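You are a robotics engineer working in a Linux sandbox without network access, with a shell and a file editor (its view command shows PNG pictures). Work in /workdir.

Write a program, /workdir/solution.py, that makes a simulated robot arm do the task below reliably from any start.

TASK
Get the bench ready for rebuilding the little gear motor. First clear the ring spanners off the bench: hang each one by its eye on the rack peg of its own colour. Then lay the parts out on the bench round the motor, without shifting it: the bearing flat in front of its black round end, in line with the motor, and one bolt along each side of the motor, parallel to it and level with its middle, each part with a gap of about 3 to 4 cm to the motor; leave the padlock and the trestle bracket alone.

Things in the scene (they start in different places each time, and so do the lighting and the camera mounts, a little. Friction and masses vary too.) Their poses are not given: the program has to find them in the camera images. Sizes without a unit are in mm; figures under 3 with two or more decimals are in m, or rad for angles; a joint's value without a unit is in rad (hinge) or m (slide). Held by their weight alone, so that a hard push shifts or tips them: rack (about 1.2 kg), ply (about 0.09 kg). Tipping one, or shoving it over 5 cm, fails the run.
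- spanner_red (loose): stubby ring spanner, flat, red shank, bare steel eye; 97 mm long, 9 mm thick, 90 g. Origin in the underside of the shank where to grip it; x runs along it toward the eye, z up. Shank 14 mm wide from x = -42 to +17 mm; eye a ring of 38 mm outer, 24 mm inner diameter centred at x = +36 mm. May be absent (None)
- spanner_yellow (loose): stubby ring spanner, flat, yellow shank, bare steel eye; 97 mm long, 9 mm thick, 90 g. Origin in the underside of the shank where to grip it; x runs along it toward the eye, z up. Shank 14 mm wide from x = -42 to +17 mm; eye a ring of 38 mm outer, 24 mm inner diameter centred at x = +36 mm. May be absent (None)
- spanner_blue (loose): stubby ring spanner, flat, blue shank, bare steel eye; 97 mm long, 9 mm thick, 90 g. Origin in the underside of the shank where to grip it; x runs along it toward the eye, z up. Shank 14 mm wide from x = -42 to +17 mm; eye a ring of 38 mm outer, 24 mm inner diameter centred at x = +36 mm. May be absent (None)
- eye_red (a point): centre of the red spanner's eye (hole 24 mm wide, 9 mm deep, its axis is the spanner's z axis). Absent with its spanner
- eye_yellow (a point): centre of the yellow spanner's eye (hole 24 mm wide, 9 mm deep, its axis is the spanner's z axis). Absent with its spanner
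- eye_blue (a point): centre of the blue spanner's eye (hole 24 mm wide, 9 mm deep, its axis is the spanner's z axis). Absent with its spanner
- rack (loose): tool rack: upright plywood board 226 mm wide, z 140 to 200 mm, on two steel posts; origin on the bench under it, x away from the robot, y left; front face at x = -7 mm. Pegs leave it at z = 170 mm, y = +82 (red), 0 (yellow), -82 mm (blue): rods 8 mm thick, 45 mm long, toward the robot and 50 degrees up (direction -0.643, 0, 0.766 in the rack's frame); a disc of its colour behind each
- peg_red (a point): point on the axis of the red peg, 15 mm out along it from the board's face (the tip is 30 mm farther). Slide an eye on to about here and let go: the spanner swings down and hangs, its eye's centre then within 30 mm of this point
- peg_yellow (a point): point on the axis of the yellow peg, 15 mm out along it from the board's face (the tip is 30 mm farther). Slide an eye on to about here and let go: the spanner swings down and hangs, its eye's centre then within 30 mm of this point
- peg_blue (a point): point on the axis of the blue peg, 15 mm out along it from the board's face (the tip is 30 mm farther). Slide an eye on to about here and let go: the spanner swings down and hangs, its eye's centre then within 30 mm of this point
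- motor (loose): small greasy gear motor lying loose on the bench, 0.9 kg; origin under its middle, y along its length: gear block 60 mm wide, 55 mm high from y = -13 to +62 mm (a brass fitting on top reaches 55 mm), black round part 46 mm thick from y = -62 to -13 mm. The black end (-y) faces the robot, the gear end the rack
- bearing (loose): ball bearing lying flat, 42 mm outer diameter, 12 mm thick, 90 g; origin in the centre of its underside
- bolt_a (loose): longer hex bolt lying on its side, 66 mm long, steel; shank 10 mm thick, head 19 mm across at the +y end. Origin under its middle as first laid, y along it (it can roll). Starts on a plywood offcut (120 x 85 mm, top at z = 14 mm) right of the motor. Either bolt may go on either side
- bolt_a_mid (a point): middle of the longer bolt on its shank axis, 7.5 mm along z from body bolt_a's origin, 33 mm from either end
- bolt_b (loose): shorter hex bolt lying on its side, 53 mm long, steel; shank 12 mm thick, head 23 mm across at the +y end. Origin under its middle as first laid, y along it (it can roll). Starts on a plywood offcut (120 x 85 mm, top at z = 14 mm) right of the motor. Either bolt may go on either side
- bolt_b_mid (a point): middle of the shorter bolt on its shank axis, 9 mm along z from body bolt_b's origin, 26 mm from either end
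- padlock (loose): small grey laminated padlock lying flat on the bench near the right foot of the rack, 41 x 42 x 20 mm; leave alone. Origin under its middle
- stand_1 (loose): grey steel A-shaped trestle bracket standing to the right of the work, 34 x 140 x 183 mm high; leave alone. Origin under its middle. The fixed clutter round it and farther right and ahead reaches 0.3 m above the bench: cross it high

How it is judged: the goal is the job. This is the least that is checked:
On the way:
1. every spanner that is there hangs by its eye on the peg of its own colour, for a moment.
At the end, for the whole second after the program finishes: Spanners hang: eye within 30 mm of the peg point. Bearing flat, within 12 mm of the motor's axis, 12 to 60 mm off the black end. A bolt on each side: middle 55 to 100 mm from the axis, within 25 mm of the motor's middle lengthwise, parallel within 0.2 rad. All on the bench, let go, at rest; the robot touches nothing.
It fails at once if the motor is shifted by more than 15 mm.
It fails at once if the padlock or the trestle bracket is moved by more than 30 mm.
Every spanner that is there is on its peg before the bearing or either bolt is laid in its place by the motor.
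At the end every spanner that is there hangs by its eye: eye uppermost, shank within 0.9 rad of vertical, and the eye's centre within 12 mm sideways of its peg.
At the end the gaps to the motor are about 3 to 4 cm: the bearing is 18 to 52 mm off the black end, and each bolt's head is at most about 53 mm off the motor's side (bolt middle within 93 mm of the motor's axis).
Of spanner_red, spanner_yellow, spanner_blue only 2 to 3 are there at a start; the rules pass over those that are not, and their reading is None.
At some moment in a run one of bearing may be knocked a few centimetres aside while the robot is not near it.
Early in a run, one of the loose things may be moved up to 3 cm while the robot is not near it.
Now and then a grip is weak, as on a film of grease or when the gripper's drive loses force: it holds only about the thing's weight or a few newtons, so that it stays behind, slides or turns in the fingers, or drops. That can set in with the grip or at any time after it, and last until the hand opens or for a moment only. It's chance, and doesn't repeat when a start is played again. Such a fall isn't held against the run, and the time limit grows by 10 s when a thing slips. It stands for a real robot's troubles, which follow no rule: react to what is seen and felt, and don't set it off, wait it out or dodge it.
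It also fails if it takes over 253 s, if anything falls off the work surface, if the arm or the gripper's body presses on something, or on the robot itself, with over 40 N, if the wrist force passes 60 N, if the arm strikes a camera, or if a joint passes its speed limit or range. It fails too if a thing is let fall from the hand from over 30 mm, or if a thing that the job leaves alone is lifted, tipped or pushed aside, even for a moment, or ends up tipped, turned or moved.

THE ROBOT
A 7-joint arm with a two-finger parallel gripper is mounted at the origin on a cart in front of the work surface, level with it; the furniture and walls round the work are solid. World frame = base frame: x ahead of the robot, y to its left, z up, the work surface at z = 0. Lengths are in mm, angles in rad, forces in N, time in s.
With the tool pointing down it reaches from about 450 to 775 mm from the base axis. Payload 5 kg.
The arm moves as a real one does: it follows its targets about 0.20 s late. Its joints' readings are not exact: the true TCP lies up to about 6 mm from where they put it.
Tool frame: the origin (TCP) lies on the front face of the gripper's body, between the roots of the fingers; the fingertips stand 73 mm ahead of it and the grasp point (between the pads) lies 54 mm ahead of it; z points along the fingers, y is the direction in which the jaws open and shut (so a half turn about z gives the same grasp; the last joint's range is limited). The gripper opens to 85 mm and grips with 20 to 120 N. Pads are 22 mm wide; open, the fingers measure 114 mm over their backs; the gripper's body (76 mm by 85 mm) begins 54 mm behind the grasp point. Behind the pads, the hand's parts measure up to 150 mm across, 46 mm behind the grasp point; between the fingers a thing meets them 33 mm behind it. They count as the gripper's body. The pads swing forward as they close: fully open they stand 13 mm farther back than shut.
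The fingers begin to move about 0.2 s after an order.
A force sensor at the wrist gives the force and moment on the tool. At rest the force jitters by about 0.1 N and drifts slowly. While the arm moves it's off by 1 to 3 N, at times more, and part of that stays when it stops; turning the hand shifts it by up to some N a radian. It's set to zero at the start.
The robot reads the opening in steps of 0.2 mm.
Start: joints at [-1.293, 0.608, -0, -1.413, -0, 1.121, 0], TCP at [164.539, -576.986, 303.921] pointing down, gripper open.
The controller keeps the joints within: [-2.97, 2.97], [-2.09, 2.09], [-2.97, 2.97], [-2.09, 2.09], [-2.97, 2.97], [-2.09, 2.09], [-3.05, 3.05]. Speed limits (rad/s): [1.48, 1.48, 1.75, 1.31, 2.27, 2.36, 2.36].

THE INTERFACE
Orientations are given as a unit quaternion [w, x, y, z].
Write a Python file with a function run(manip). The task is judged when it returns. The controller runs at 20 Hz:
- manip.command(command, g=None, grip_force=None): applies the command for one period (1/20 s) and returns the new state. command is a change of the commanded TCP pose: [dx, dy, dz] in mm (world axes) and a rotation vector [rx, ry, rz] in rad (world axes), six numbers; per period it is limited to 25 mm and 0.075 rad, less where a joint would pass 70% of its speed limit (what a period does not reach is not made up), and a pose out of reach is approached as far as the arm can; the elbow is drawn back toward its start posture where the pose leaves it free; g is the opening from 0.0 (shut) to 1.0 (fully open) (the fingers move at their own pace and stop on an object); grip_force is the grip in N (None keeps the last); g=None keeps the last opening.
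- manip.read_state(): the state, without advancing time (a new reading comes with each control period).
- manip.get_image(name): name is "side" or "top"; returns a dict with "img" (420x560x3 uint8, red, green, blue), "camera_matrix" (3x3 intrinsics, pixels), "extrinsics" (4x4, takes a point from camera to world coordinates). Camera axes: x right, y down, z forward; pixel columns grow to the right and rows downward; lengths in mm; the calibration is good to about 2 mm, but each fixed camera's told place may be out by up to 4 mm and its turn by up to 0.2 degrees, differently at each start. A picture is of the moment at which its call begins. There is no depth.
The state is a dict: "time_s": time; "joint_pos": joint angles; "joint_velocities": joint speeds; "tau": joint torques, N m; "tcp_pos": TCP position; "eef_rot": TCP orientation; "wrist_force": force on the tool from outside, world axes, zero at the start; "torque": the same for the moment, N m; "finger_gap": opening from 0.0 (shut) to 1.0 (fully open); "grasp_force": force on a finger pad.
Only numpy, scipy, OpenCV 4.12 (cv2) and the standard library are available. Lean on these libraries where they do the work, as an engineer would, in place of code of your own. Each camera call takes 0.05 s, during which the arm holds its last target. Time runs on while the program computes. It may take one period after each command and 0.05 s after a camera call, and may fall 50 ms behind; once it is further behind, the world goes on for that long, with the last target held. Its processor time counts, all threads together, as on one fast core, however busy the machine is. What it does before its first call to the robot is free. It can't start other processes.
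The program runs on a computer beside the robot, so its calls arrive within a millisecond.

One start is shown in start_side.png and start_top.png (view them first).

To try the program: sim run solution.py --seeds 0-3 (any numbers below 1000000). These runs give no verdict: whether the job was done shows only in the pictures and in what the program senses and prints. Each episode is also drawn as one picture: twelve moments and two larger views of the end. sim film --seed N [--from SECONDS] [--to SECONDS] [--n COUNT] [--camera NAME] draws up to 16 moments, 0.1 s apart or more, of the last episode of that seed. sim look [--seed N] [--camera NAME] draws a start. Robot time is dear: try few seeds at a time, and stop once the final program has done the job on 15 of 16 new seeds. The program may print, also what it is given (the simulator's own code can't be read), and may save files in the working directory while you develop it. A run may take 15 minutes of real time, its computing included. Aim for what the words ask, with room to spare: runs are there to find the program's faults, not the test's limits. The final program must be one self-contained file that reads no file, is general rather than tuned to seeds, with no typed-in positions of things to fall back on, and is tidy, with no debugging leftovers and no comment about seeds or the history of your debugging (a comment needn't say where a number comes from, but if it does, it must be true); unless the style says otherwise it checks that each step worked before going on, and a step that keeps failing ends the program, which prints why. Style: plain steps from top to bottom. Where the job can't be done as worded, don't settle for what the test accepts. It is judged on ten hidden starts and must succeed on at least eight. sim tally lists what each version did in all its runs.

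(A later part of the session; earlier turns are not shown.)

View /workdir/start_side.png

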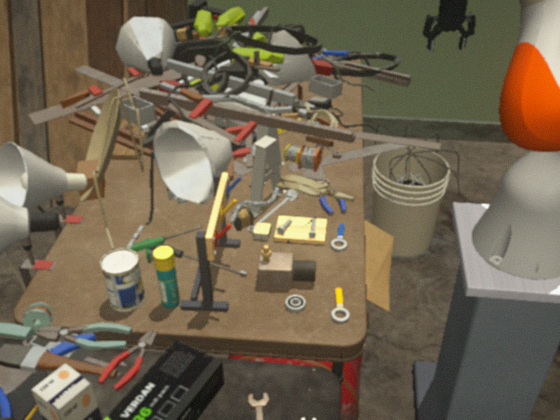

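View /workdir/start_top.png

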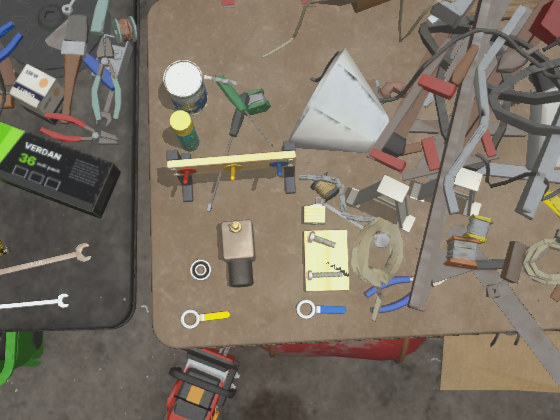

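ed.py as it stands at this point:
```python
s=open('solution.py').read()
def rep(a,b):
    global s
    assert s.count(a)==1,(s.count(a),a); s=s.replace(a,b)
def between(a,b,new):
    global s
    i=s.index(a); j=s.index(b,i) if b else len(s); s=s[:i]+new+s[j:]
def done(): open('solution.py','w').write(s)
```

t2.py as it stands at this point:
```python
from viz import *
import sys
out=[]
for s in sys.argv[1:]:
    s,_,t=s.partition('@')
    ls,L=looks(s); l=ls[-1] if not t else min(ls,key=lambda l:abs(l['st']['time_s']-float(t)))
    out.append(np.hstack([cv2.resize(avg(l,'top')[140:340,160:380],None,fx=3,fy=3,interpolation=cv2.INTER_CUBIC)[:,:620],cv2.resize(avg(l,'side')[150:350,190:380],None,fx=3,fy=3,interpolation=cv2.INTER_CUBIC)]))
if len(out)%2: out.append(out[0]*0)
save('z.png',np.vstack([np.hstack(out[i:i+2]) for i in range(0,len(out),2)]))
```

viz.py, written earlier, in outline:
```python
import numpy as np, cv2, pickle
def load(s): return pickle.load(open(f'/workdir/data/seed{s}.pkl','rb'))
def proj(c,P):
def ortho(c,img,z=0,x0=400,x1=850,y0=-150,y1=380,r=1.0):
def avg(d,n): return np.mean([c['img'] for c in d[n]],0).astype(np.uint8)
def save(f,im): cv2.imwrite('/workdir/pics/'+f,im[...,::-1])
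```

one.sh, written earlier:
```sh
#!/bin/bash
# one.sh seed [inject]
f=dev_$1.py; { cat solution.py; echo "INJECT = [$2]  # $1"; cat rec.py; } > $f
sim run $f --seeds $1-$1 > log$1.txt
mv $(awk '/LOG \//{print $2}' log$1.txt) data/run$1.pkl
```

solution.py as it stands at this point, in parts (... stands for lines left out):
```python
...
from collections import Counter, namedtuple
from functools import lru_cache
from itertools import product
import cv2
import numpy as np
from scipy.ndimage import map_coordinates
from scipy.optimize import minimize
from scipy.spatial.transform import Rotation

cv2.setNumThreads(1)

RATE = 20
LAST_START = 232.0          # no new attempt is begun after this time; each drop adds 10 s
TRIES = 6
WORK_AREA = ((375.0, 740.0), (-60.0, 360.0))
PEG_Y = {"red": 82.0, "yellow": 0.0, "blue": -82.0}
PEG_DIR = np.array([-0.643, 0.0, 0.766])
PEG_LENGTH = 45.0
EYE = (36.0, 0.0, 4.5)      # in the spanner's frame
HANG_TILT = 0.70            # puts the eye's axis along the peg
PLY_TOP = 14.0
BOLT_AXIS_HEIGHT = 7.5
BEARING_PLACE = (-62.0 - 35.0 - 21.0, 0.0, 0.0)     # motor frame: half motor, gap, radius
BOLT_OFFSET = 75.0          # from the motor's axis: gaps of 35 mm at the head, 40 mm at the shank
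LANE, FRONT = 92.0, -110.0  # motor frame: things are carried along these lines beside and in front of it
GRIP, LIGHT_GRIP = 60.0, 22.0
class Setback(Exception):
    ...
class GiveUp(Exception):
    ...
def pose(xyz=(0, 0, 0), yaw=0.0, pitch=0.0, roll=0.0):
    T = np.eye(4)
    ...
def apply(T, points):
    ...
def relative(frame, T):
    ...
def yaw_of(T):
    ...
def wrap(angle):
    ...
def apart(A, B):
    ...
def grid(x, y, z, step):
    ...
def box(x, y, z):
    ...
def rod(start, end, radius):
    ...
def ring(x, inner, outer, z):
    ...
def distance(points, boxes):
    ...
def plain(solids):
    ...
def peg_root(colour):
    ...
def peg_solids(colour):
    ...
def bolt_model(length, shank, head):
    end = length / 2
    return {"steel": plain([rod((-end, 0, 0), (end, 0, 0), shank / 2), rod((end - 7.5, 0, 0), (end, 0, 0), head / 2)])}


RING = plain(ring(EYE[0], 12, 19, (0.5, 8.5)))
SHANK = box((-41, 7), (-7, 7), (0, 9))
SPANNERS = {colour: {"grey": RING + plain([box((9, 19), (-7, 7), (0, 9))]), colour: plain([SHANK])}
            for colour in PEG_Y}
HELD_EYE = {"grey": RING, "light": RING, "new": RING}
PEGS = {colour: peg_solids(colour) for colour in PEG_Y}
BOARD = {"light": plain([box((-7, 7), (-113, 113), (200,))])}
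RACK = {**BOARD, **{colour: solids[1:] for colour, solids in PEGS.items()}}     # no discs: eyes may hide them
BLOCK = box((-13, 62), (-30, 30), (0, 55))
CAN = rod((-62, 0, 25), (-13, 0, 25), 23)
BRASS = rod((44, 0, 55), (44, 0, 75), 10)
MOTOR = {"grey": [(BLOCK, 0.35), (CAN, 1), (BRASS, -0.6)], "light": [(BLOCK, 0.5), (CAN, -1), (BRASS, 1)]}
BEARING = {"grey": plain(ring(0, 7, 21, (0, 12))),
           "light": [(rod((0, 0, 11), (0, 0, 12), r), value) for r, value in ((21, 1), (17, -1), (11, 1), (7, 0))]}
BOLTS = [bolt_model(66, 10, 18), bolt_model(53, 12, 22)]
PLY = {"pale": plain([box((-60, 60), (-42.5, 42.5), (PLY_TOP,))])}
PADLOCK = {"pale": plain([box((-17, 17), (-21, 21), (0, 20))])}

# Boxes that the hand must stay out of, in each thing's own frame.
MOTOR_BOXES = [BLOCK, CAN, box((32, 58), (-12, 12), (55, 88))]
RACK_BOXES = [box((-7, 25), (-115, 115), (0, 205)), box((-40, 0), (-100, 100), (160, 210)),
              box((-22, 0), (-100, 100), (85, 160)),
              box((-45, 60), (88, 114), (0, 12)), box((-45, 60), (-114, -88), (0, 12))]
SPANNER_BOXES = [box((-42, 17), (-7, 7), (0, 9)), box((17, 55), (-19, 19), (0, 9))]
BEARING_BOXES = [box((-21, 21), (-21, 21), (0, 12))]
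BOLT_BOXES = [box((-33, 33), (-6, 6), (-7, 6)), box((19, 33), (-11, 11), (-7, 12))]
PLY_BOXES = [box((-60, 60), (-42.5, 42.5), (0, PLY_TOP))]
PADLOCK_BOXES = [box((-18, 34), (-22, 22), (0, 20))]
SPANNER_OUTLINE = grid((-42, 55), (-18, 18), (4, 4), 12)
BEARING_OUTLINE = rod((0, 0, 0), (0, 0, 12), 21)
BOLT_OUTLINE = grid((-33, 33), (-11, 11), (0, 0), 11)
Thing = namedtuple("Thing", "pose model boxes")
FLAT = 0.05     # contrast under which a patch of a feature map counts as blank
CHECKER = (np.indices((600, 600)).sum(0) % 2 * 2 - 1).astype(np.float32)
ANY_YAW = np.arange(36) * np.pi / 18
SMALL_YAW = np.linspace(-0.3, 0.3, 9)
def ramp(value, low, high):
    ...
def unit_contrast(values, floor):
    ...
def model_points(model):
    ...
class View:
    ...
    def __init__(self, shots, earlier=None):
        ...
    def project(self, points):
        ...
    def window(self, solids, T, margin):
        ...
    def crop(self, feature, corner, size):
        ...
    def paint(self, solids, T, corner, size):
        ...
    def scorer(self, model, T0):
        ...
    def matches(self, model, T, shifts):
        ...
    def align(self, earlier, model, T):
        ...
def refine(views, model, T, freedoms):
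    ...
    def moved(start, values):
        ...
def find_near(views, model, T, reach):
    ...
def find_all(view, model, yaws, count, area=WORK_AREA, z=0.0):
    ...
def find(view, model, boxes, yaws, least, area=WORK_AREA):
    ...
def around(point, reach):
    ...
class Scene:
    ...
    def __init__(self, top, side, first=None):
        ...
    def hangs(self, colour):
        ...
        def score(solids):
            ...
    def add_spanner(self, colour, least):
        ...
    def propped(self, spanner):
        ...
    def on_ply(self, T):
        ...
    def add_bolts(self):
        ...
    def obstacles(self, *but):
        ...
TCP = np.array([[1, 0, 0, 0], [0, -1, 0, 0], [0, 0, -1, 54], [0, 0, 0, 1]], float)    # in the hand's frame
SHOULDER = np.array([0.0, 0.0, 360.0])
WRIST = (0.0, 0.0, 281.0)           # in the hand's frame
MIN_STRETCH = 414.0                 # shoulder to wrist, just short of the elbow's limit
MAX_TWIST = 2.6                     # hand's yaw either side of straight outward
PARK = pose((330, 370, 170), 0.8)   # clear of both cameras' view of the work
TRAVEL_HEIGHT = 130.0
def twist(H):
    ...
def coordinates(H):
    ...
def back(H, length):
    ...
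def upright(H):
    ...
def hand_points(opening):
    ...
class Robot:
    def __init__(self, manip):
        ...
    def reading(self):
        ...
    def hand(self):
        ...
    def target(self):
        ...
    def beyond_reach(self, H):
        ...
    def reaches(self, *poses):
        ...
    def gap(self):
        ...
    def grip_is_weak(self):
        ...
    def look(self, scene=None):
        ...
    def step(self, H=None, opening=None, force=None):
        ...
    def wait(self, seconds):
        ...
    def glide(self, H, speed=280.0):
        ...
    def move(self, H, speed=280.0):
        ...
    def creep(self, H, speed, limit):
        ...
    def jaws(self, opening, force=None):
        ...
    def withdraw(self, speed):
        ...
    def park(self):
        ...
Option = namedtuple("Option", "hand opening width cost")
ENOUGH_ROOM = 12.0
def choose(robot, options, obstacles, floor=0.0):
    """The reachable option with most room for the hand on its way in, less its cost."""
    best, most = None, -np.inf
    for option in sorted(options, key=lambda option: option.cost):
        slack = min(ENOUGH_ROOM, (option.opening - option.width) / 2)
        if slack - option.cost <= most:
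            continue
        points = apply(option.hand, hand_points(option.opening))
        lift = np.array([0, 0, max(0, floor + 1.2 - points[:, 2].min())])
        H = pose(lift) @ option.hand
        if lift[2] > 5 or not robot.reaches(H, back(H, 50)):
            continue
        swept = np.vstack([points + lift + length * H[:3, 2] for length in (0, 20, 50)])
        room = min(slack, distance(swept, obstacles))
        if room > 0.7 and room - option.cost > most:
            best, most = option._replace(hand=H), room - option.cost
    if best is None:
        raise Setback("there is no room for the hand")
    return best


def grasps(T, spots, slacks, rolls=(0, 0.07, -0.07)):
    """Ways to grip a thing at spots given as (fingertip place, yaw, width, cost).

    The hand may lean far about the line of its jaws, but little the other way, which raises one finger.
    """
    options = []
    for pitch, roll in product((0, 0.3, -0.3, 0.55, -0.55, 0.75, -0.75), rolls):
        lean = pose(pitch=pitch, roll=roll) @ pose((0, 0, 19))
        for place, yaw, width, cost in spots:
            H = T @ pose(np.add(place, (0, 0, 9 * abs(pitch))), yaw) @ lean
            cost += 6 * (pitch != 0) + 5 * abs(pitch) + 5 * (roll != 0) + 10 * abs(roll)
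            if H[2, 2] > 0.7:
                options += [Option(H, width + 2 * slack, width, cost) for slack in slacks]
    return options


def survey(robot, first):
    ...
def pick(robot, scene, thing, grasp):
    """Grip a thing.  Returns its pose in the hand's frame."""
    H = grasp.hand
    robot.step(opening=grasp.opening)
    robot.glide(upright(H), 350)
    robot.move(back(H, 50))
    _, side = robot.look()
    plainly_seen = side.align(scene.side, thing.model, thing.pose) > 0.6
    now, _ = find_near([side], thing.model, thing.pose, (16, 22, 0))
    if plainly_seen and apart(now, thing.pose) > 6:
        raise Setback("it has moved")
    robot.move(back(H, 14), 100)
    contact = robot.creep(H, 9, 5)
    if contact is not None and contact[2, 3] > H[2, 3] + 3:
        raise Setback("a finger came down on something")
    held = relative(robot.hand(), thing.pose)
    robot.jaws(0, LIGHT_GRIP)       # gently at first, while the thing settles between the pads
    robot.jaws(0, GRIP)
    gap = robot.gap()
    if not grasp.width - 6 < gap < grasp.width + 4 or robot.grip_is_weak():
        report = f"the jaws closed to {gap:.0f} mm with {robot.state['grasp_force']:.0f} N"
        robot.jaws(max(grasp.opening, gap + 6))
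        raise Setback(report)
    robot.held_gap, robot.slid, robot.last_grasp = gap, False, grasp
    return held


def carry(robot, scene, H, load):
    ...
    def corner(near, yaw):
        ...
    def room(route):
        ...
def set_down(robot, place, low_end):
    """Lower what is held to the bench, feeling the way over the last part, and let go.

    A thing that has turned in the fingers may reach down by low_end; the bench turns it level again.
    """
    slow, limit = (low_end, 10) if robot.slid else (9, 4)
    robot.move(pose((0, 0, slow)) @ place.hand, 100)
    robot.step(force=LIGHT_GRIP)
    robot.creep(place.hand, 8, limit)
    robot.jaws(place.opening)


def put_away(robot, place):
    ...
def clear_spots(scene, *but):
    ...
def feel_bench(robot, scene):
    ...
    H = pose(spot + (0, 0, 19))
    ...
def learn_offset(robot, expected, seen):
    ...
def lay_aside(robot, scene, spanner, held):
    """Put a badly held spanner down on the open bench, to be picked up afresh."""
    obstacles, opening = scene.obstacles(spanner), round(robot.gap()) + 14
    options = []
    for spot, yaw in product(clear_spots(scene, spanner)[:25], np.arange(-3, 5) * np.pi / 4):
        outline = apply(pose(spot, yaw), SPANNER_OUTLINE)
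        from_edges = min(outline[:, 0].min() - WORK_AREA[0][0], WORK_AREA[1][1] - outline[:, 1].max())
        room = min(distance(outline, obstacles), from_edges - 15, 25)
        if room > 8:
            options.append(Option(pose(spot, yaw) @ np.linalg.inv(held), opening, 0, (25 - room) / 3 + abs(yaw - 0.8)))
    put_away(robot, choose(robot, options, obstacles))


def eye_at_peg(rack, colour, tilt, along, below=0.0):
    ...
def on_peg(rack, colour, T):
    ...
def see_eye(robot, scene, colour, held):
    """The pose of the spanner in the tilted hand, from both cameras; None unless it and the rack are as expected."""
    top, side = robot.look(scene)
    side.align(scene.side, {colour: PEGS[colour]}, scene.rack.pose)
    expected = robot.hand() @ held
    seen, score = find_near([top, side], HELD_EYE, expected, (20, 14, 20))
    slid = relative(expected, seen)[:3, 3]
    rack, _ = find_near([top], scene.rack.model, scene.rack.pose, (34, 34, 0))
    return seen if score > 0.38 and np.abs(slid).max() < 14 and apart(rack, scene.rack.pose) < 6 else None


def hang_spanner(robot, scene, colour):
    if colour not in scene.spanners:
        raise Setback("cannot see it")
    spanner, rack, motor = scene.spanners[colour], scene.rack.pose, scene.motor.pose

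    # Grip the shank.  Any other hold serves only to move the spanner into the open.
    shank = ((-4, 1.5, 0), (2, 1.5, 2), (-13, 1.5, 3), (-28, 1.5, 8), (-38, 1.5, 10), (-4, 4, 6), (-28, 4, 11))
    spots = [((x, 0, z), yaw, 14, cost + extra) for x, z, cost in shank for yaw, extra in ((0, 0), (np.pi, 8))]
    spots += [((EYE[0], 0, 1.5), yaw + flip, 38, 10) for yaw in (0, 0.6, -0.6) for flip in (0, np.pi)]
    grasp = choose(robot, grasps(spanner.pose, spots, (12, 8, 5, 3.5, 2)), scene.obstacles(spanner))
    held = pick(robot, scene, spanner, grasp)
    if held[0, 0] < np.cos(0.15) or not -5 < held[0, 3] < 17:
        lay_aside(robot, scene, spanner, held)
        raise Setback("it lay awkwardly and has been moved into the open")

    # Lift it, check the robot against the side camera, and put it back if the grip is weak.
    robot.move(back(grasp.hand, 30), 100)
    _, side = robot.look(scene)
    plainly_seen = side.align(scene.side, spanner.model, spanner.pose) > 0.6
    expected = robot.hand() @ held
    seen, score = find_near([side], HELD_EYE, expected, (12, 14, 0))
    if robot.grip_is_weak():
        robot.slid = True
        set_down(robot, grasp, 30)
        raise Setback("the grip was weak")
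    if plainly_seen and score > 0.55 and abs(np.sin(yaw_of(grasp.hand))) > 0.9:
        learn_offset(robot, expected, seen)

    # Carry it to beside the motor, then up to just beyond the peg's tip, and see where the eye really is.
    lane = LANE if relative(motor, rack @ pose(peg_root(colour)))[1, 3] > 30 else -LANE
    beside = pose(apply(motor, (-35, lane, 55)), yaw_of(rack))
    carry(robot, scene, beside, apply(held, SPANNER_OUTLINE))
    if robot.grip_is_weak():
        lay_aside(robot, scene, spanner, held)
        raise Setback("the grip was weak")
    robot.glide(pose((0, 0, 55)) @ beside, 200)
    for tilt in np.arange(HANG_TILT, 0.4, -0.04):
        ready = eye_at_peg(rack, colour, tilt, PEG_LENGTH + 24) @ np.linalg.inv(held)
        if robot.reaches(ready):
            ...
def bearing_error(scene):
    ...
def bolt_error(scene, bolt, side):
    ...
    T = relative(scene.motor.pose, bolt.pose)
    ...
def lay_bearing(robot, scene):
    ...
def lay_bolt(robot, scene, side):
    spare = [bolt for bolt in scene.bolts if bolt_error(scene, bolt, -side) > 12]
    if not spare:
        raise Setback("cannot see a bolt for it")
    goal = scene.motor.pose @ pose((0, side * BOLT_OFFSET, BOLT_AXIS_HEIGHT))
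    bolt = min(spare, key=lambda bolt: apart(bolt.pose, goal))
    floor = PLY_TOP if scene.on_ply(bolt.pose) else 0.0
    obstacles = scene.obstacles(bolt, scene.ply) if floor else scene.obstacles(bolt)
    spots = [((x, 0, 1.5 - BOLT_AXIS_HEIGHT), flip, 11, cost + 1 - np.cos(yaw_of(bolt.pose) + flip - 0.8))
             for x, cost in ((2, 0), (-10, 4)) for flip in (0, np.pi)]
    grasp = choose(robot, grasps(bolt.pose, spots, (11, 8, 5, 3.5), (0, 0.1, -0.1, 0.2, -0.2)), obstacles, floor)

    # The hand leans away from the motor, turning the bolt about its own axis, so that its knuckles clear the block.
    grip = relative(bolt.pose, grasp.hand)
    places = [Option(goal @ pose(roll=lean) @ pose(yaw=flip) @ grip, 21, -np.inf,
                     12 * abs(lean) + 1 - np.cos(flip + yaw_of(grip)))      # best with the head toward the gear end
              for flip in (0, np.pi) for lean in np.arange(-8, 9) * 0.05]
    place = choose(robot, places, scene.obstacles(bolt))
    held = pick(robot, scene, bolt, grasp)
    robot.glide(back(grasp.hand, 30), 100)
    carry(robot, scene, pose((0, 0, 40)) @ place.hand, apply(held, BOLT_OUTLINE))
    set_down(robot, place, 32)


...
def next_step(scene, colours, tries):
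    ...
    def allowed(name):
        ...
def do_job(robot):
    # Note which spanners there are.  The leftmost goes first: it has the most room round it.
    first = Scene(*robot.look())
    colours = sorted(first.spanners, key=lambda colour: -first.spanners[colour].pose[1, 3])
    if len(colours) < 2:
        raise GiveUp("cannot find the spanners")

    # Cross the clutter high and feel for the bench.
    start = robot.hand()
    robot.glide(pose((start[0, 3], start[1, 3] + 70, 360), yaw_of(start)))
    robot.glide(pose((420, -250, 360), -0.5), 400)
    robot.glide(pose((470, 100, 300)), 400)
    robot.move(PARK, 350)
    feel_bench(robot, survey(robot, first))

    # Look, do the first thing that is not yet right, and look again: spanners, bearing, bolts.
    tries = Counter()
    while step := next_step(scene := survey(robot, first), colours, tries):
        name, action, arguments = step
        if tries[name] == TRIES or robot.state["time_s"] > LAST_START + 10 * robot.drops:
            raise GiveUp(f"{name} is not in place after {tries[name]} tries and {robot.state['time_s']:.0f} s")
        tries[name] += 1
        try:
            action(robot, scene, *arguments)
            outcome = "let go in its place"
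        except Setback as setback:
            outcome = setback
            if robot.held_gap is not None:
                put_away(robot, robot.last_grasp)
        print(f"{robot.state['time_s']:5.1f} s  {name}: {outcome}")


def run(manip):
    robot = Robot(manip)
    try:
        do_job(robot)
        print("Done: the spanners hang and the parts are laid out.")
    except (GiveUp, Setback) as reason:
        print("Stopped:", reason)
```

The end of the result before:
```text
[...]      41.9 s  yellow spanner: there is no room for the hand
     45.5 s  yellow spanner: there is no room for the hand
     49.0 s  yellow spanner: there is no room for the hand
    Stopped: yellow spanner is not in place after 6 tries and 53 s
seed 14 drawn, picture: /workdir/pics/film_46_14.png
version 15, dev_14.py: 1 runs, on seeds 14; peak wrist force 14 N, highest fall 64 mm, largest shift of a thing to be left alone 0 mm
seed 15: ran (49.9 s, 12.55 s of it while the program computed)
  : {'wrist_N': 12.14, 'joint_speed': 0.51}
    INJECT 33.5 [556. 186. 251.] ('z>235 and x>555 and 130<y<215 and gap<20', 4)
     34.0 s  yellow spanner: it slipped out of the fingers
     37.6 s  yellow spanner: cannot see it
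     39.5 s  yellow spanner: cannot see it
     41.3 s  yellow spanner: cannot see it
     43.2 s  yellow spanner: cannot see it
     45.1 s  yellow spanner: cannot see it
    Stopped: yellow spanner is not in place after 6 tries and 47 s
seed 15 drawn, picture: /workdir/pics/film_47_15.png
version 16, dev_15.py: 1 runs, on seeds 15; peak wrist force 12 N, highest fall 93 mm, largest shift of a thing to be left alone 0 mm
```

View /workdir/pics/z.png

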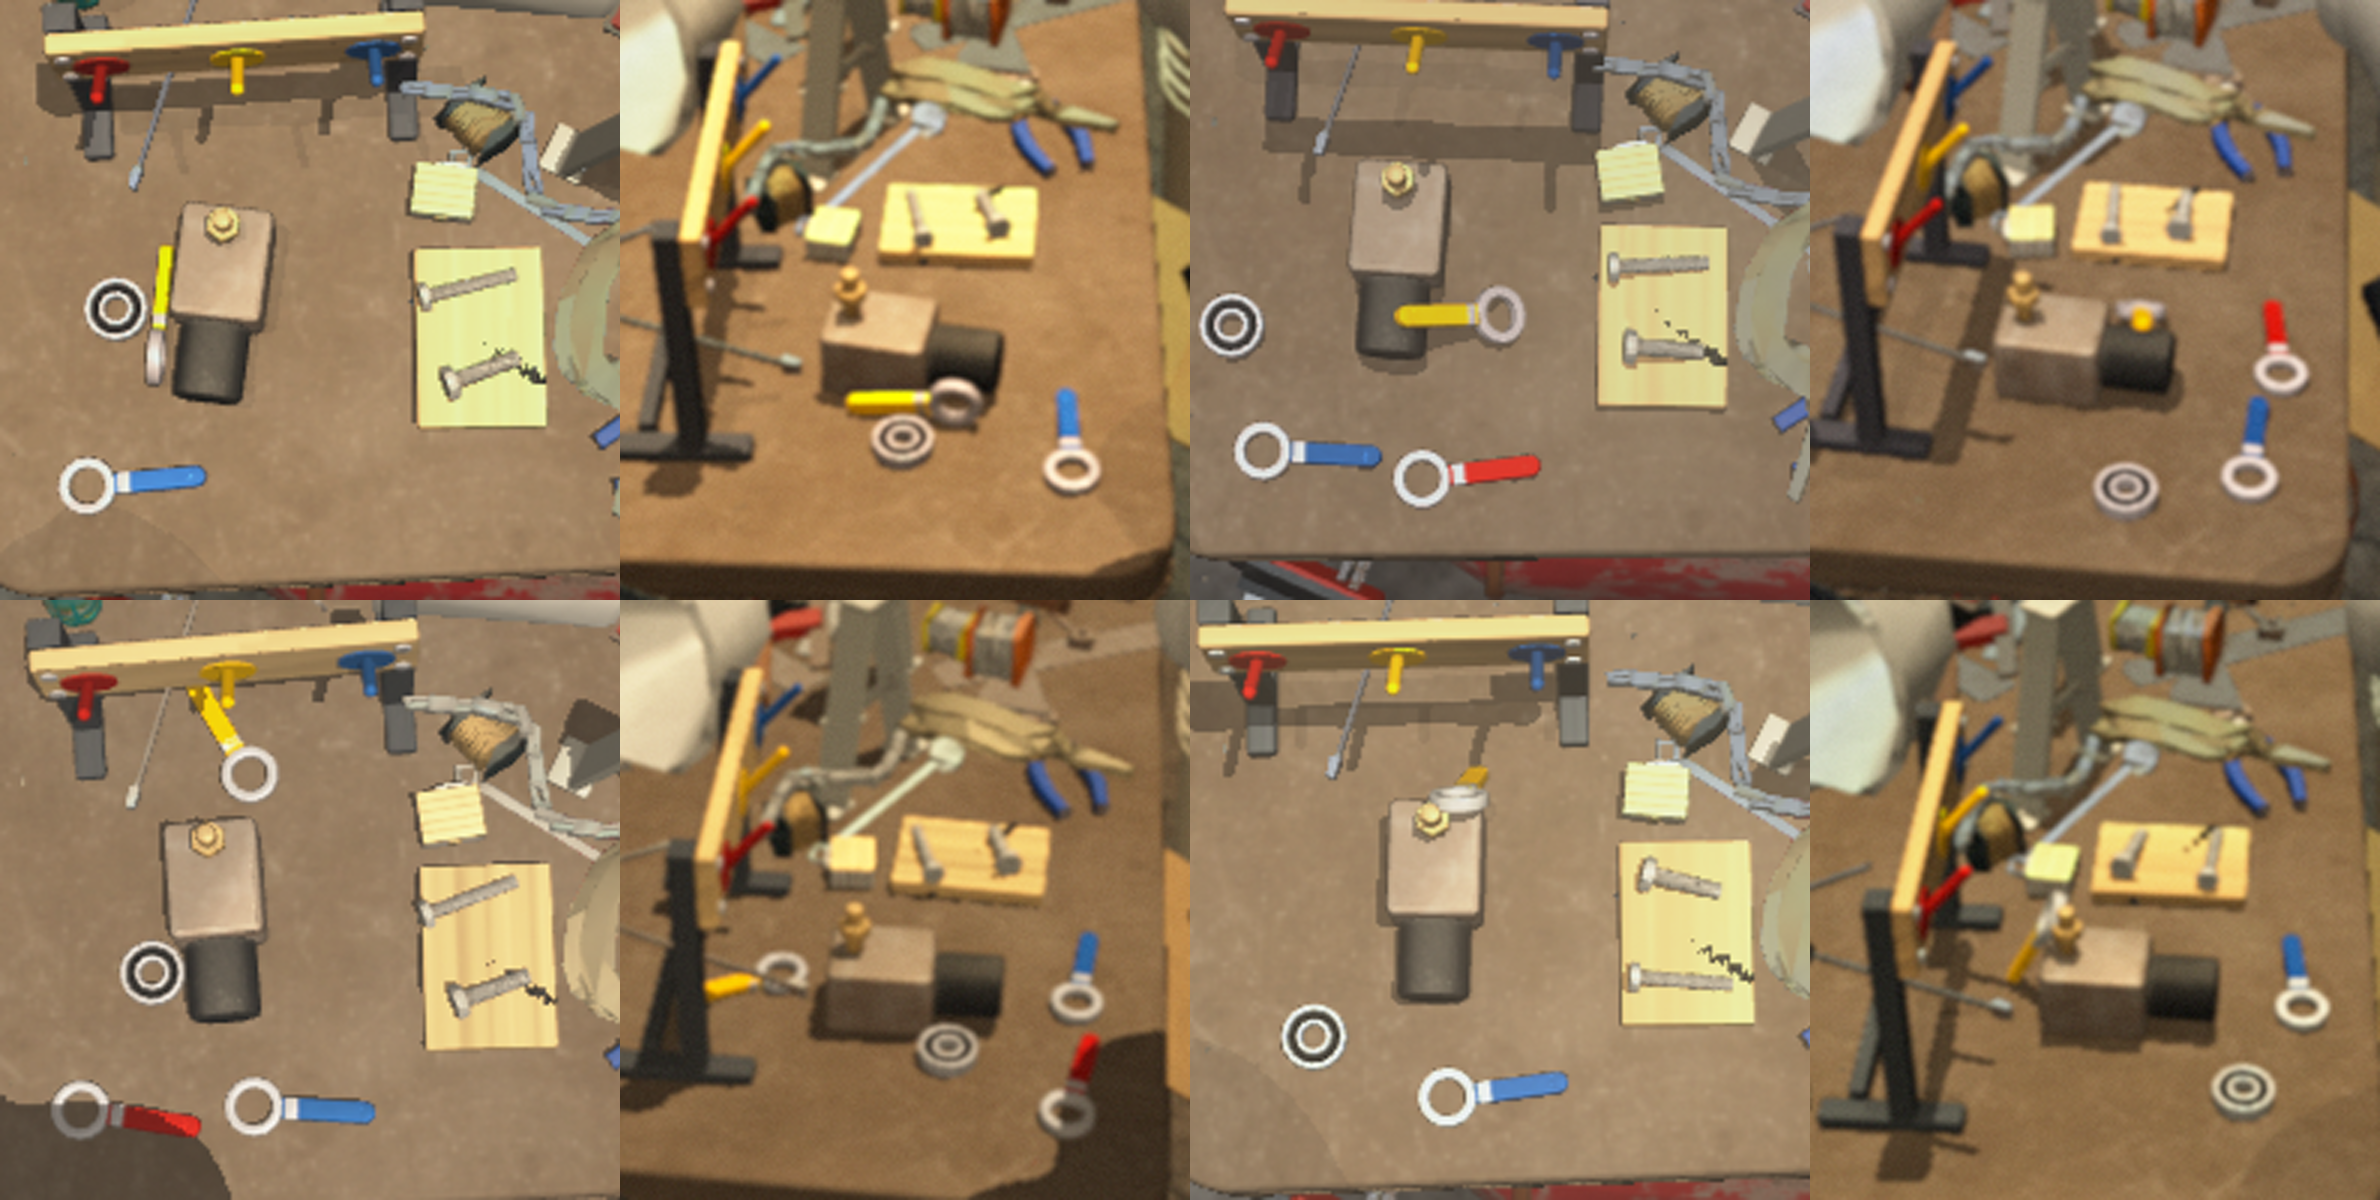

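```bash
cd /workdir; python3 - <<'E'
from ed import *
rep('''{name}: {outcome}")

''','''{name}: {outcome}")

    print("Done: the", ", ".join(colours), "spanners hang.  Seen along and across the motor from its middle:")
    for name, part in (("bearing", scene.bearing), *(("bolt", bolt) for bolt in scene.bolts)):
        along, across = relative(scene.motor.pose, part.pose)[:2, 3]
        print(f"  {name} at {along:.0f}, {across:.0f} mm")

''')
rep('''        print("Done: the spanners hang and the parts are laid out.")
''','')
done()
E
grep -nE "DBG|seed|yellow\"\)" solution.py; tail -32 solution.py; sim run solution.py --seeds 100-107 | tee finalA.log | sed 's/peaks (forces.*limit)//' | grep -v "let go in its"; sim tally | tail -2
```

```text
    robot.glide(pose((470, 100, 300)), 400)
    robot.move(PARK, 350)
    feel_bench(robot, survey(robot, first))

    # Look, do the first thing that is not yet right, and look again: spanners, bearing, bolts.
    tries = Counter()
    while step := next_step(scene := survey(robot, first), colours, tries):
        name, action, arguments = step
        if tries[name] == TRIES or robot.state["time_s"] > LAST_START + 10 * robot.drops:
            raise GiveUp(f"{name} is not in place after {tries[name]} tries and {robot.state['time_s']:.0f} s")
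        tries[name] += 1
        try:
            action(robot, scene, *arguments)
            outcome = "let go in its place"
        except Setback as setback:
            outcome = setback
            if robot.held_gap is not None:
                put_away(robot, robot.last_grasp)
        print(f"{robot.state['time_s']:5.1f} s  {name}: {outcome}")

    print("Done: the", ", ".join(colours), "spanners hang.  Seen along and across the motor from its middle:")
    for name, part in (("bearing", scene.bearing), *(("bolt", bolt) for bolt in scene.bolts)):
        along, across = relative(scene.motor.pose, part.pose)[:2, 3]
        print(f"  {name} at {along:.0f}, {across:.0f} mm")


def run(manip):
    robot = Robot(manip)
    try:
        do_job(robot)
    except (GiveUp, Setback) as reason:
        print("Stopped:", reason)
seed 100: ran (116.16 s, 8.76 s of it while the program computed)
  : {'wrist_N': 15.48, 'joint_speed': 0.63}
  printed:
    Done: the red, blue spanners hang.  Seen along and across the motor from its middle:
      bearing at -118, 0 mm
      bolt at -2, 74 mm
      bolt at -2, -73 mm
seed 101: ran (191.12 s, 13.78 s of it while the program computed)
  : {'wrist_N': 18.37, 'joint_speed': 0.68}
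  printed:
     29.9 s  yellow spanner: it lay awkwardly and has been moved into the open
     48.5 s  yellow spanner: it lay awkwardly and has been moved into the open
     74.3 s  yellow spanner: it lay awkwardly and has been moved into the open
    168.2 s  left bolt: the jaws closed to 10 mm with 7 N
    Done: the yellow, blue spanners hang.  Seen along and across the motor from its middle:
      bearing at -118, 0 mm
      bolt at -2, -72 mm
      bolt at -3, 74 mm
seed 102: ran (131.97 s, 9.47 s of it while the program computed)
  : {'wrist_N': 26.22, 'joint_speed': 0.62}
  printed:
     89.6 s  right bolt: the jaws closed to 12 mm with 1 N
    Done: the yellow, blue spanners hang.  Seen along and across the motor from its middle:
      bearing at -118, -0 mm
      bolt at -1, 74 mm
      bolt at 1, -73 mm
seed 103: ran (112.7 s, 8.7 s of it while the program computed)
  : {'wrist_N': 16.52, 'joint_speed': 0.67}
  printed:
    Done: the yellow, red spanners hang.  Seen along and across the motor from its middle:
      bearing at -118, 0 mm
      bolt at 5, 74 mm
      bolt at -3, -73 mm
seed 104: ran (139.6 s, 11.1 s of it while the program computed)
  : {'wrist_N': 17.32, 'joint_speed': 0.67}
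  printed:
    Done: the yellow, blue, red spanners hang.  Seen along and across the motor from its middle:
      bearing at -117, -0 mm
      bolt at -9, -74 mm
      bolt at -10, 73 mm
seed 105: ran (122.51 s, 9.51 s of it while the program computed)
  : {'wrist_N': 17.82, 'joint_speed': 0.64}
  printed:
     25.1 s  red spanner: the jaws closed to 14 mm with 4 N
    Done: the red, blue spanners hang.  Seen along and across the motor from its middle:
      bearing at -118, 1 mm
      bolt at 0, -71 mm
      bolt at -0, 76 mm
seed 106: ran (117.16 s, 8.61 s of it while the program computed)
  : {'wrist_N': 18.41, 'joint_speed': 0.66}
  printed:
    Done: the red, blue spanners hang.  Seen along and across the motor from its middle:
      bearing at -118, 1 mm
      bolt at -3, 74 mm
      bolt at -2, -72 mm
seed 107: ran (139.99 s, 11.34 s of it while the program computed)
  : {'wrist_N': 17.57, 'joint_speed': 0.65}
  printed:
    Done: the red, blue, yellow spanners hang.  Seen along and across the motor from its middle:
      bearing at -120, -0 mm
      bolt at -2, -73 mm
      bolt at -2, 74 mm
seed 100 drawn, picture: /workdir/pics/film_57_100.png
seed 101 drawn, picture: /workdir/pics/film_57_101.png
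seed 102 drawn, picture: /workdir/pics/film_57_102.png
seed 103 drawn, picture: /workdir/pics/film_57_103.png
seed 104 drawn, picture: /workdir/pics/film_57_104.png
seed 105 drawn, picture: /workdir/pics/film_57_105.png
seed 106 drawn, picture: /workdir/pics/film_57_106.png
seed 107 drawn, picture: /workdir/pics/film_57_107.png
8 run
version 17, dev_6.py: 1 runs, on seeds 6; peak wrist force 14 N, highest fall 54 mm, largest shift of a thing to be left alone 0 mm
version 18, solution.py as it stands: 8 runs, on seeds 100-107; peak wrist force 26 N, highest fall 2 mm, largest shift of a thing to be left alone 0 mm
```

```bash
cd /workdir; cp solution.py keep.py; python3 - <<'E'
s=open('solution.py').read()
s=s.replace('''    return best


def grasps''','''    print("DBG choose", coordinates(best.hand).round(2), best.opening, round(best.cost,1), round(most + best.cost, 1))
    return best


def grasps''')
s=s.replace('''    if robot.grip_is_weak():
        robot.slid''','''    print("DBG lifted", (seen - expected)[:3, 3].round(1), plainly_seen, round(score, 2), robot.offset.round(1))
    if robot.grip_is_weak():
        robot.slid''')
s=s.replace('''    return seen if''','''    print("DBG eye", slid.round(1), round(score,2), robot.offset.round(1))
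    return seen if''')
s=s.replace('LAST_START = 232.0','LAST_START = 65.0')
open('solution.py','w').write(s)
E
./one.sh 101 & ./one.sh 104 & sleep 2; cp keep.py solution.py; wait; cat log101.txt log104.txt | cut -c1-140; python3 t2.py 101@17 101@33 101@52 104@17
```

View /workdir/pics/z.png

```text
seed 101: ran (82.58 s, 8.62 s of it while the program computed)
  peaks (forces smoothed over 0.04 s; joint_speed as a share of its limit): {'wrist_N': 10.37, 'joint_speed': 0.46}
  printed:
    DBG choose [440.5  239.45  22.35   1.61   0.3    0.  ] 38 7.5 12.0
    DBG choose [441.99 260.42  22.7    1.57   0.3    0.  ] 26 0.8 12.0
     29.6 s  yellow spanner: it lay awkwardly and has been moved into the open
    DBG choose [435.69 294.41  20.5    2.32   0.     0.  ] 62 10 6.1
    DBG choose [537.09 298.57  20.86   2.96  -0.     0.  ] 48 7.1 12.0
     48.1 s  yellow spanner: it lay awkwardly and has been moved into the open
    DBG choose [561.62 275.74  22.35   2.35   0.3    0.  ] 38 7.5 11.2
    DBG choose [563.62 291.45  22.69  -1.57   0.3    0.  ] 26 7.4 12.0
     74.1 s  yellow spanner: it lay awkwardly and has been moved into the open
    Stopped: yellow spanner is not in place after 3 tries and 80 s
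    LOG /workdir/data/r233363438_2926.pkl
seed 101 drawn, picture: /workdir/pics/film_58_101.png
1 run
seed 104: ran (90.13 s, 8.97 s of it while the program computed)
  peaks (forces smoothed over 0.04 s; joint_speed as a share of its limit): {'wrist_N': 15.84, 'joint_speed': 0.66}
  printed:
    DBG choose [422.22 235.86  20.5    1.63   0.     0.  ] 38 0 12.0
    DBG lifted [-5.8  0.8  0. ] True 0.47 [ 0.   0.  -2.8]
    DBG eye [-4.4  0.5  4.9] 0.69 [ 0.   0.  -2.8]
    DBG eye [-0.9  0.4 -0.5] 0.63 [ 0.   0.5 -2.8]
     38.0 s  yellow spanner: let go in its place
    DBG choose [434.68 121.78  20.5    1.48   0.     0.  ] 38 0 12.0
    DBG lifted [-5.2  1.6  0. ] True 0.41 [ 0.   0.5 -2.8]
    DBG eye [-2.8 -0.5  4.7] 0.62 [ 0.   0.5 -2.8]
    DBG eye [-0.7  0.2 -0.5] 0.55 [ 0.   0.1 -2.8]
     60.1 s  blue spanner: let go in its place
    DBG choose [421.85  11.96  20.5    1.68   0.     0.  ] 38 0 12.0
    DBG lifted [-4.8  1.2  0. ] True 0.45 [ 0.   0.1 -2.8]
    DBG eye [-5.5  0.8  3.5] 0.61 [ 0.   0.1 -2.8]
    DBG eye [-1.1  0.  -0.7] 0.61 [ 0.   0.8 -2.8]
     84.2 s  red spanner: let go in its place
    Stopped: bearing is not in place after 0 tries and 88 s
    LOG /workdir/data/r233363369_2930.pkl
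seed 104 drawn, picture: /workdir/pics/film_59_104.png
1 run
```

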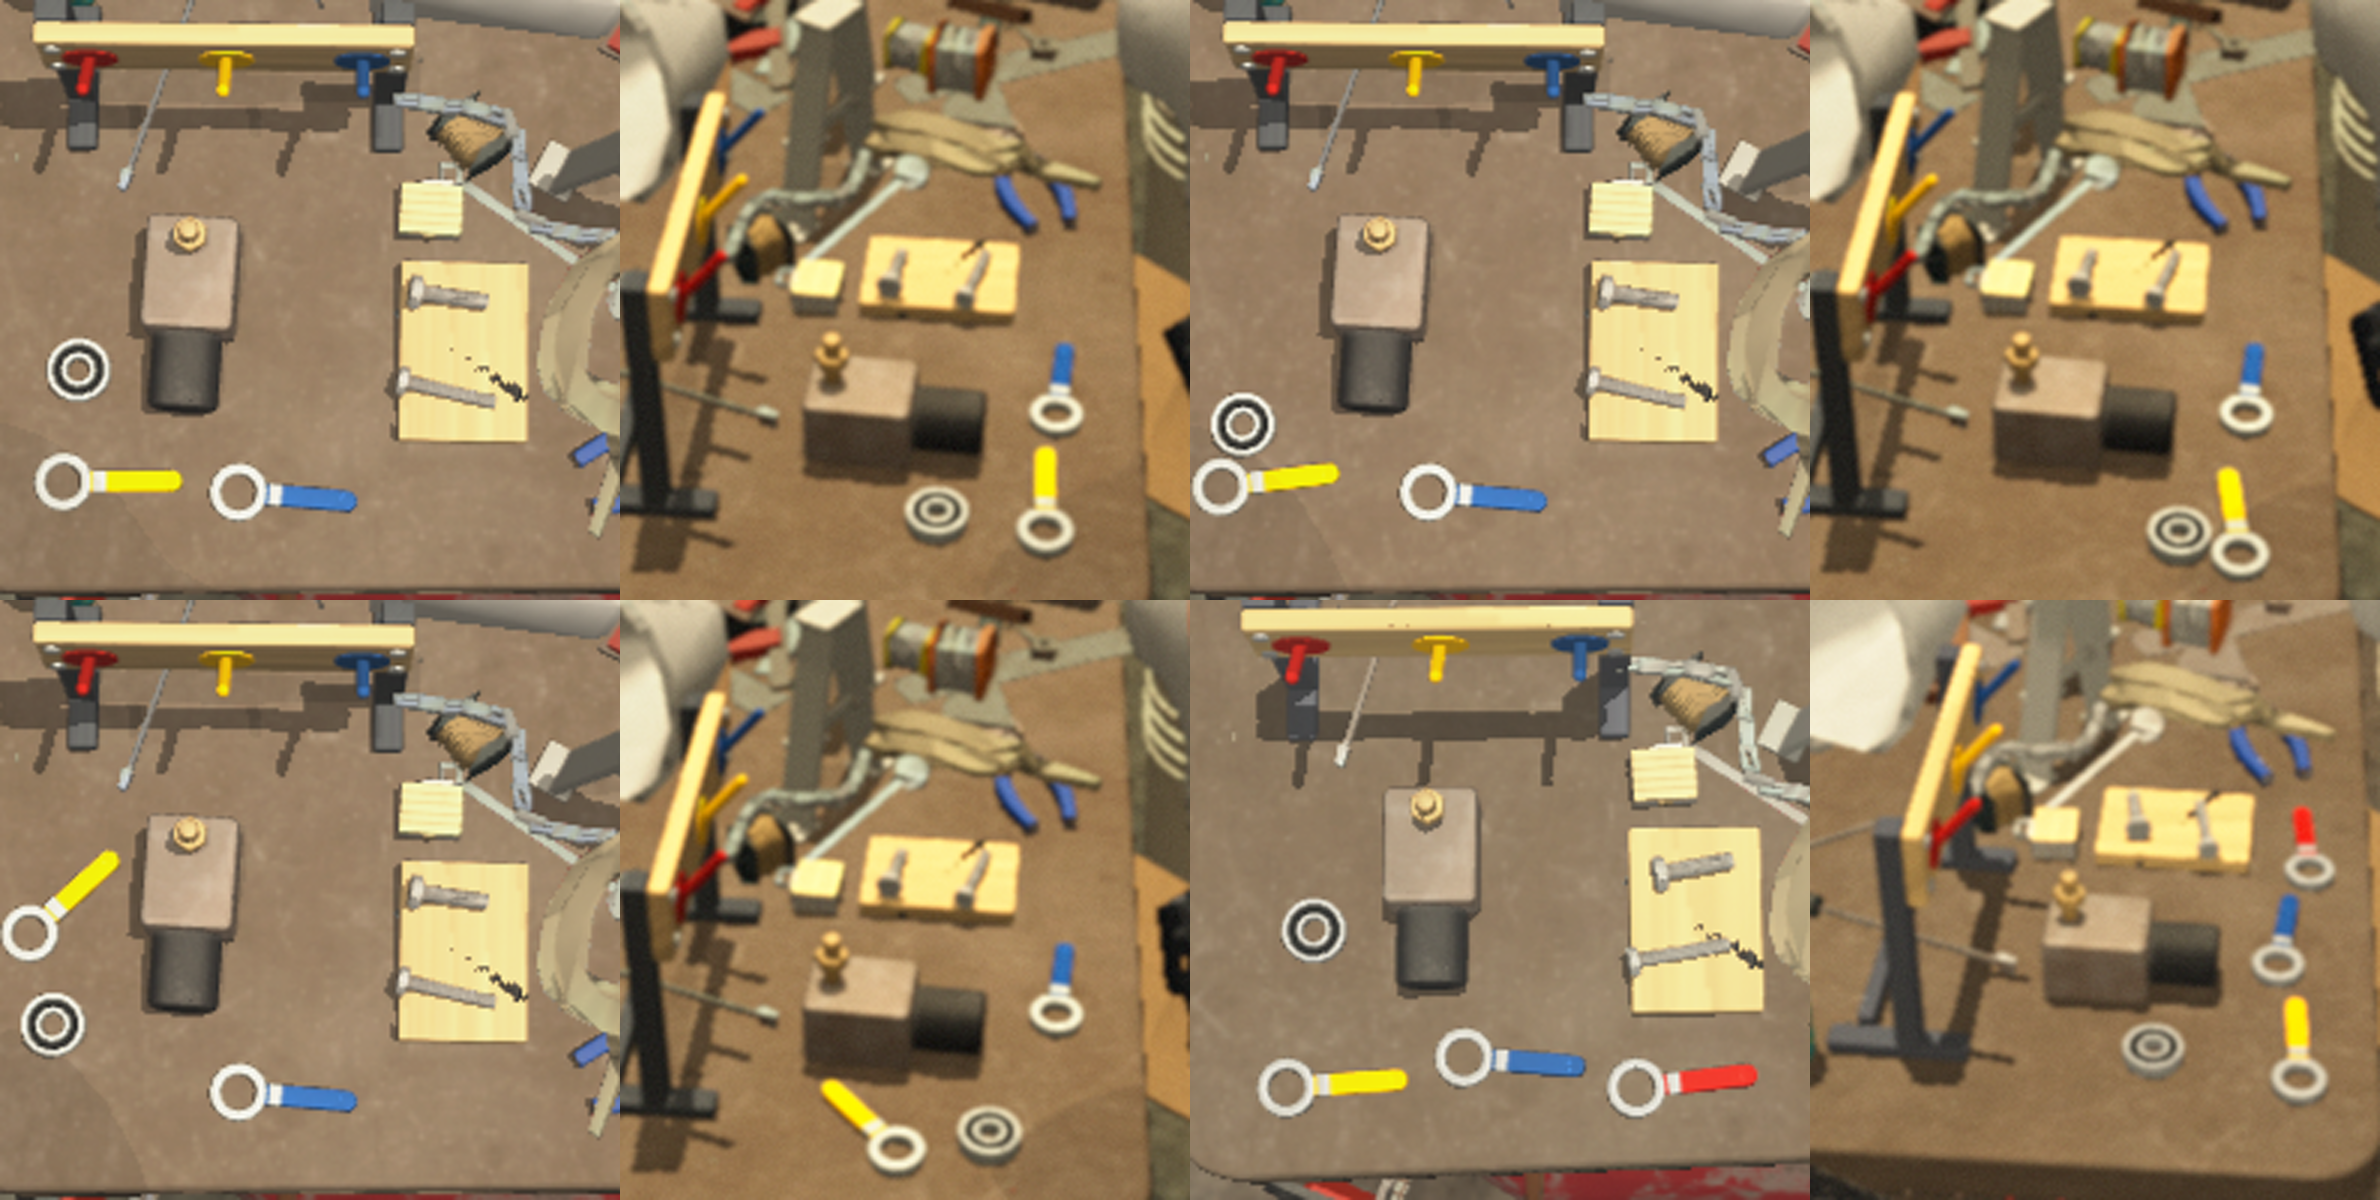

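```bash
cd /workdir; python3 - <<'E'
from ed import *
rep('''HELD_EYE = {"grey": RING, "light": RING, "new": RING}''','''BARE_EYE = {"grey": RING, "light": RING}
EYE_AT_RACK = {**BARE_EYE, "new": RING}''')
rep('find_near([top, side], HELD_EYE','find_near([top, side], EYE_AT_RACK')
rep('find_near([side], HELD_EYE','find_near([side], BARE_EYE')
rep('''    _, side = robot.look(scene)
''','''    _, side = robot.look()
''')
rep('''MOTOR_BOXES = [BLOCK, CAN, box((32, 58), (-12, 12), (55, 88))]''','''MOTOR_BOXES = [BLOCK, box((32, 58), (-12, 12), (55, 88)),
               *(box((-62, -13), (-half, half), (0, top)) for half, top in ((23, 37), (20, 44), (13, 48)))]''')
rep('def grasps(T, spots, slacks, rolls=(0, 0.07, -0.07)):','def grasps(T, spots, slacks, lean_cost=6, rolls=(0, 0.07, -0.07)):')
rep('cost += 6 * (pitch != 0)','cost += lean_cost * (pitch != 0)')
rep('''    grasp = choose(robot, grasps(bolt.pose, spots, (11, 8, 5, 3.5), (0, 0.1, -0.1, 0.2, -0.2)), obstacles, floor)''','''    options = grasps(bolt.pose, spots, (11, 8, 5, 3.5), rolls=(0, 0.1, -0.1, 0.2, -0.2))
    grasp = choose(robot, options, obstacles, floor)''')
rep('(12, 8, 5, 3.5, 2)), scene','(12, 8, 5, 3.5, 2), lean_cost=8), scene')
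rep('((0, 0), (np.pi, 8))','((0, 0), (np.pi, 9))')
rep('(-28, 1.5, 8)','(-28, 1.5, 9)')
between('    options = []\n    for spot, yaw in product(clear','    put_away(robot, choose','''    next_hand = hand_points(38) + (-4, 0, 20.5)
    options = []
    for spot, yaw in product(clear_spots(scene, spanner)[:40], np.arange(-2, 4) * np.pi / 4):
        T = pose(spot, yaw)
        outline = apply(T, SPANNER_OUTLINE)
        from_edges = min(outline[:, 0].min() - WORK_AREA[0][0], WORK_AREA[1][1] - outline[:, 1].max())
        room = min(distance(np.vstack([outline, apply(T, next_hand)]), obstacles), from_edges - 15, 25)
        if room > 8:
            options.append(Option(T @ np.linalg.inv(held), opening, 0, (25 - room) / 2 + abs(yaw - 0.8)))
''')
rep('on the open bench, to be picked up afresh.','on the open bench, with room to be picked up afresh.')
rep('else (9, 4)','else (14, 4)')
rep('''    goal = scene.motor.pose @ pose((0, side * BOLT_OFFSET, BOLT_AXIS_HEIGHT))
''','''    aim = BOLT_OFFSET + 1.5     # a bolt settles a little inward when let go
    goal = scene.motor.pose @ pose((0, side * aim, BOLT_AXIS_HEIGHT))
''')
done()
E
cat > t9.py <<'E'
from viz import *
from solution import *
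import solution
np.set_printoptions(suppress=True,linewidth=200)
class M:
    def __init__(s,st): s.st=st
    def read_state(s): return s.st
class Out(Exception): pass
def fake_pick(robot,scene,thing,g):
    print('   grasp',coordinates(g.hand).round(2),g.opening,round(g.cost,1)); return relative(g.hand,thing.pose)
def fake_put(robot,p): print('   aside',coordinates(p.hand).round(2)); raise Out
solution.pick=fake_pick; solution.put_away=fake_put
def nomove(*a): raise Out
Robot.move=nomove; Robot.gap=lambda s:12
for s,t in ((101,17),(101,33),(101,52),(20,50),(22,34),(23,37),(6,35),(104,17)):
    ls,L=looks(s); first=Scene(View(ls[0]['top']),View(ls[0]['side'])); l=min(ls,key=lambda l:abs(l['st']['time_s']-t))
    sc=Scene(View(l['top']),View(l['side']),first); print(s,t)
    for c in sc.spanners:
        try: hang_spanner(Robot(M(l['st'])),sc,c)
        except Out: pass
        except Setback as e: print('   ',c,e)
E
python3 t9.py
```

```text
101 17
   grasp [440.49 239.83  20.5    1.61   0.     0.  ] 30 2
   grasp [432.9  118.41  20.5    1.51   0.     0.  ] 38 0
101 33
   grasp [435.69 294.41  20.5    2.32   0.     0.  ] 62 10
   aside [600.28 313.09  20.5    0.6    0.     0.  ]
   grasp [432.9  118.41  20.5    1.51   0.     0.  ] 38 0
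101 52
   grasp [565.59 271.76  20.5    2.35   0.     0.  ] 21.0 0
   grasp [432.89 118.42  20.5    1.51   0.     0.  ] 38 0
20 50
   grasp [435.59   0.47  20.5    1.48   0.     0.  ] 30 0
   grasp [409.73 105.2   20.5    1.69   0.     0.  ] 38 0
   grasp [565.92  69.7   20.5   -0.17   0.     0.  ] 18 11
   aside [444.9  279.81  20.5   -1.57   0.     0.  ]
22 34
   grasp [419.11  16.97  20.5    1.39   0.     0.  ] 38 0
   grasp [584.13  74.89  22.5    0.4   -0.3    0.  ] 18 9.5
   aside [452.64 253.64  22.5    1.57  -0.3    0.  ]
23 37
   grasp [431.87   5.73  20.5    1.76   0.     0.  ] 38 0
   grasp [431.56 124.17  20.5    1.62   0.     0.  ] 38 0
   grasp [534.9   79.13  20.5    0.14   0.     0.  ] 24 9
   aside [553.65 291.64  20.5    2.36   0.     0.  ]
6 35
   grasp [426.89 126.47  20.5    1.72   0.     0.  ] 38 0
   grasp [525.3  141.96  50.87  -1.45   0.59   0.07] 24 0
   grasp [436.09 230.7   20.5    1.55   0.     0.  ] 38 0
104 17
   grasp [421.85  11.96  20.5    1.68   0.     0.  ] 38 0
   grasp [422.22 235.86  20.5    1.63   0.     0.  ] 38 0
   grasp [434.66 121.82  20.5    1.48   0.     0.  ] 38 0
```

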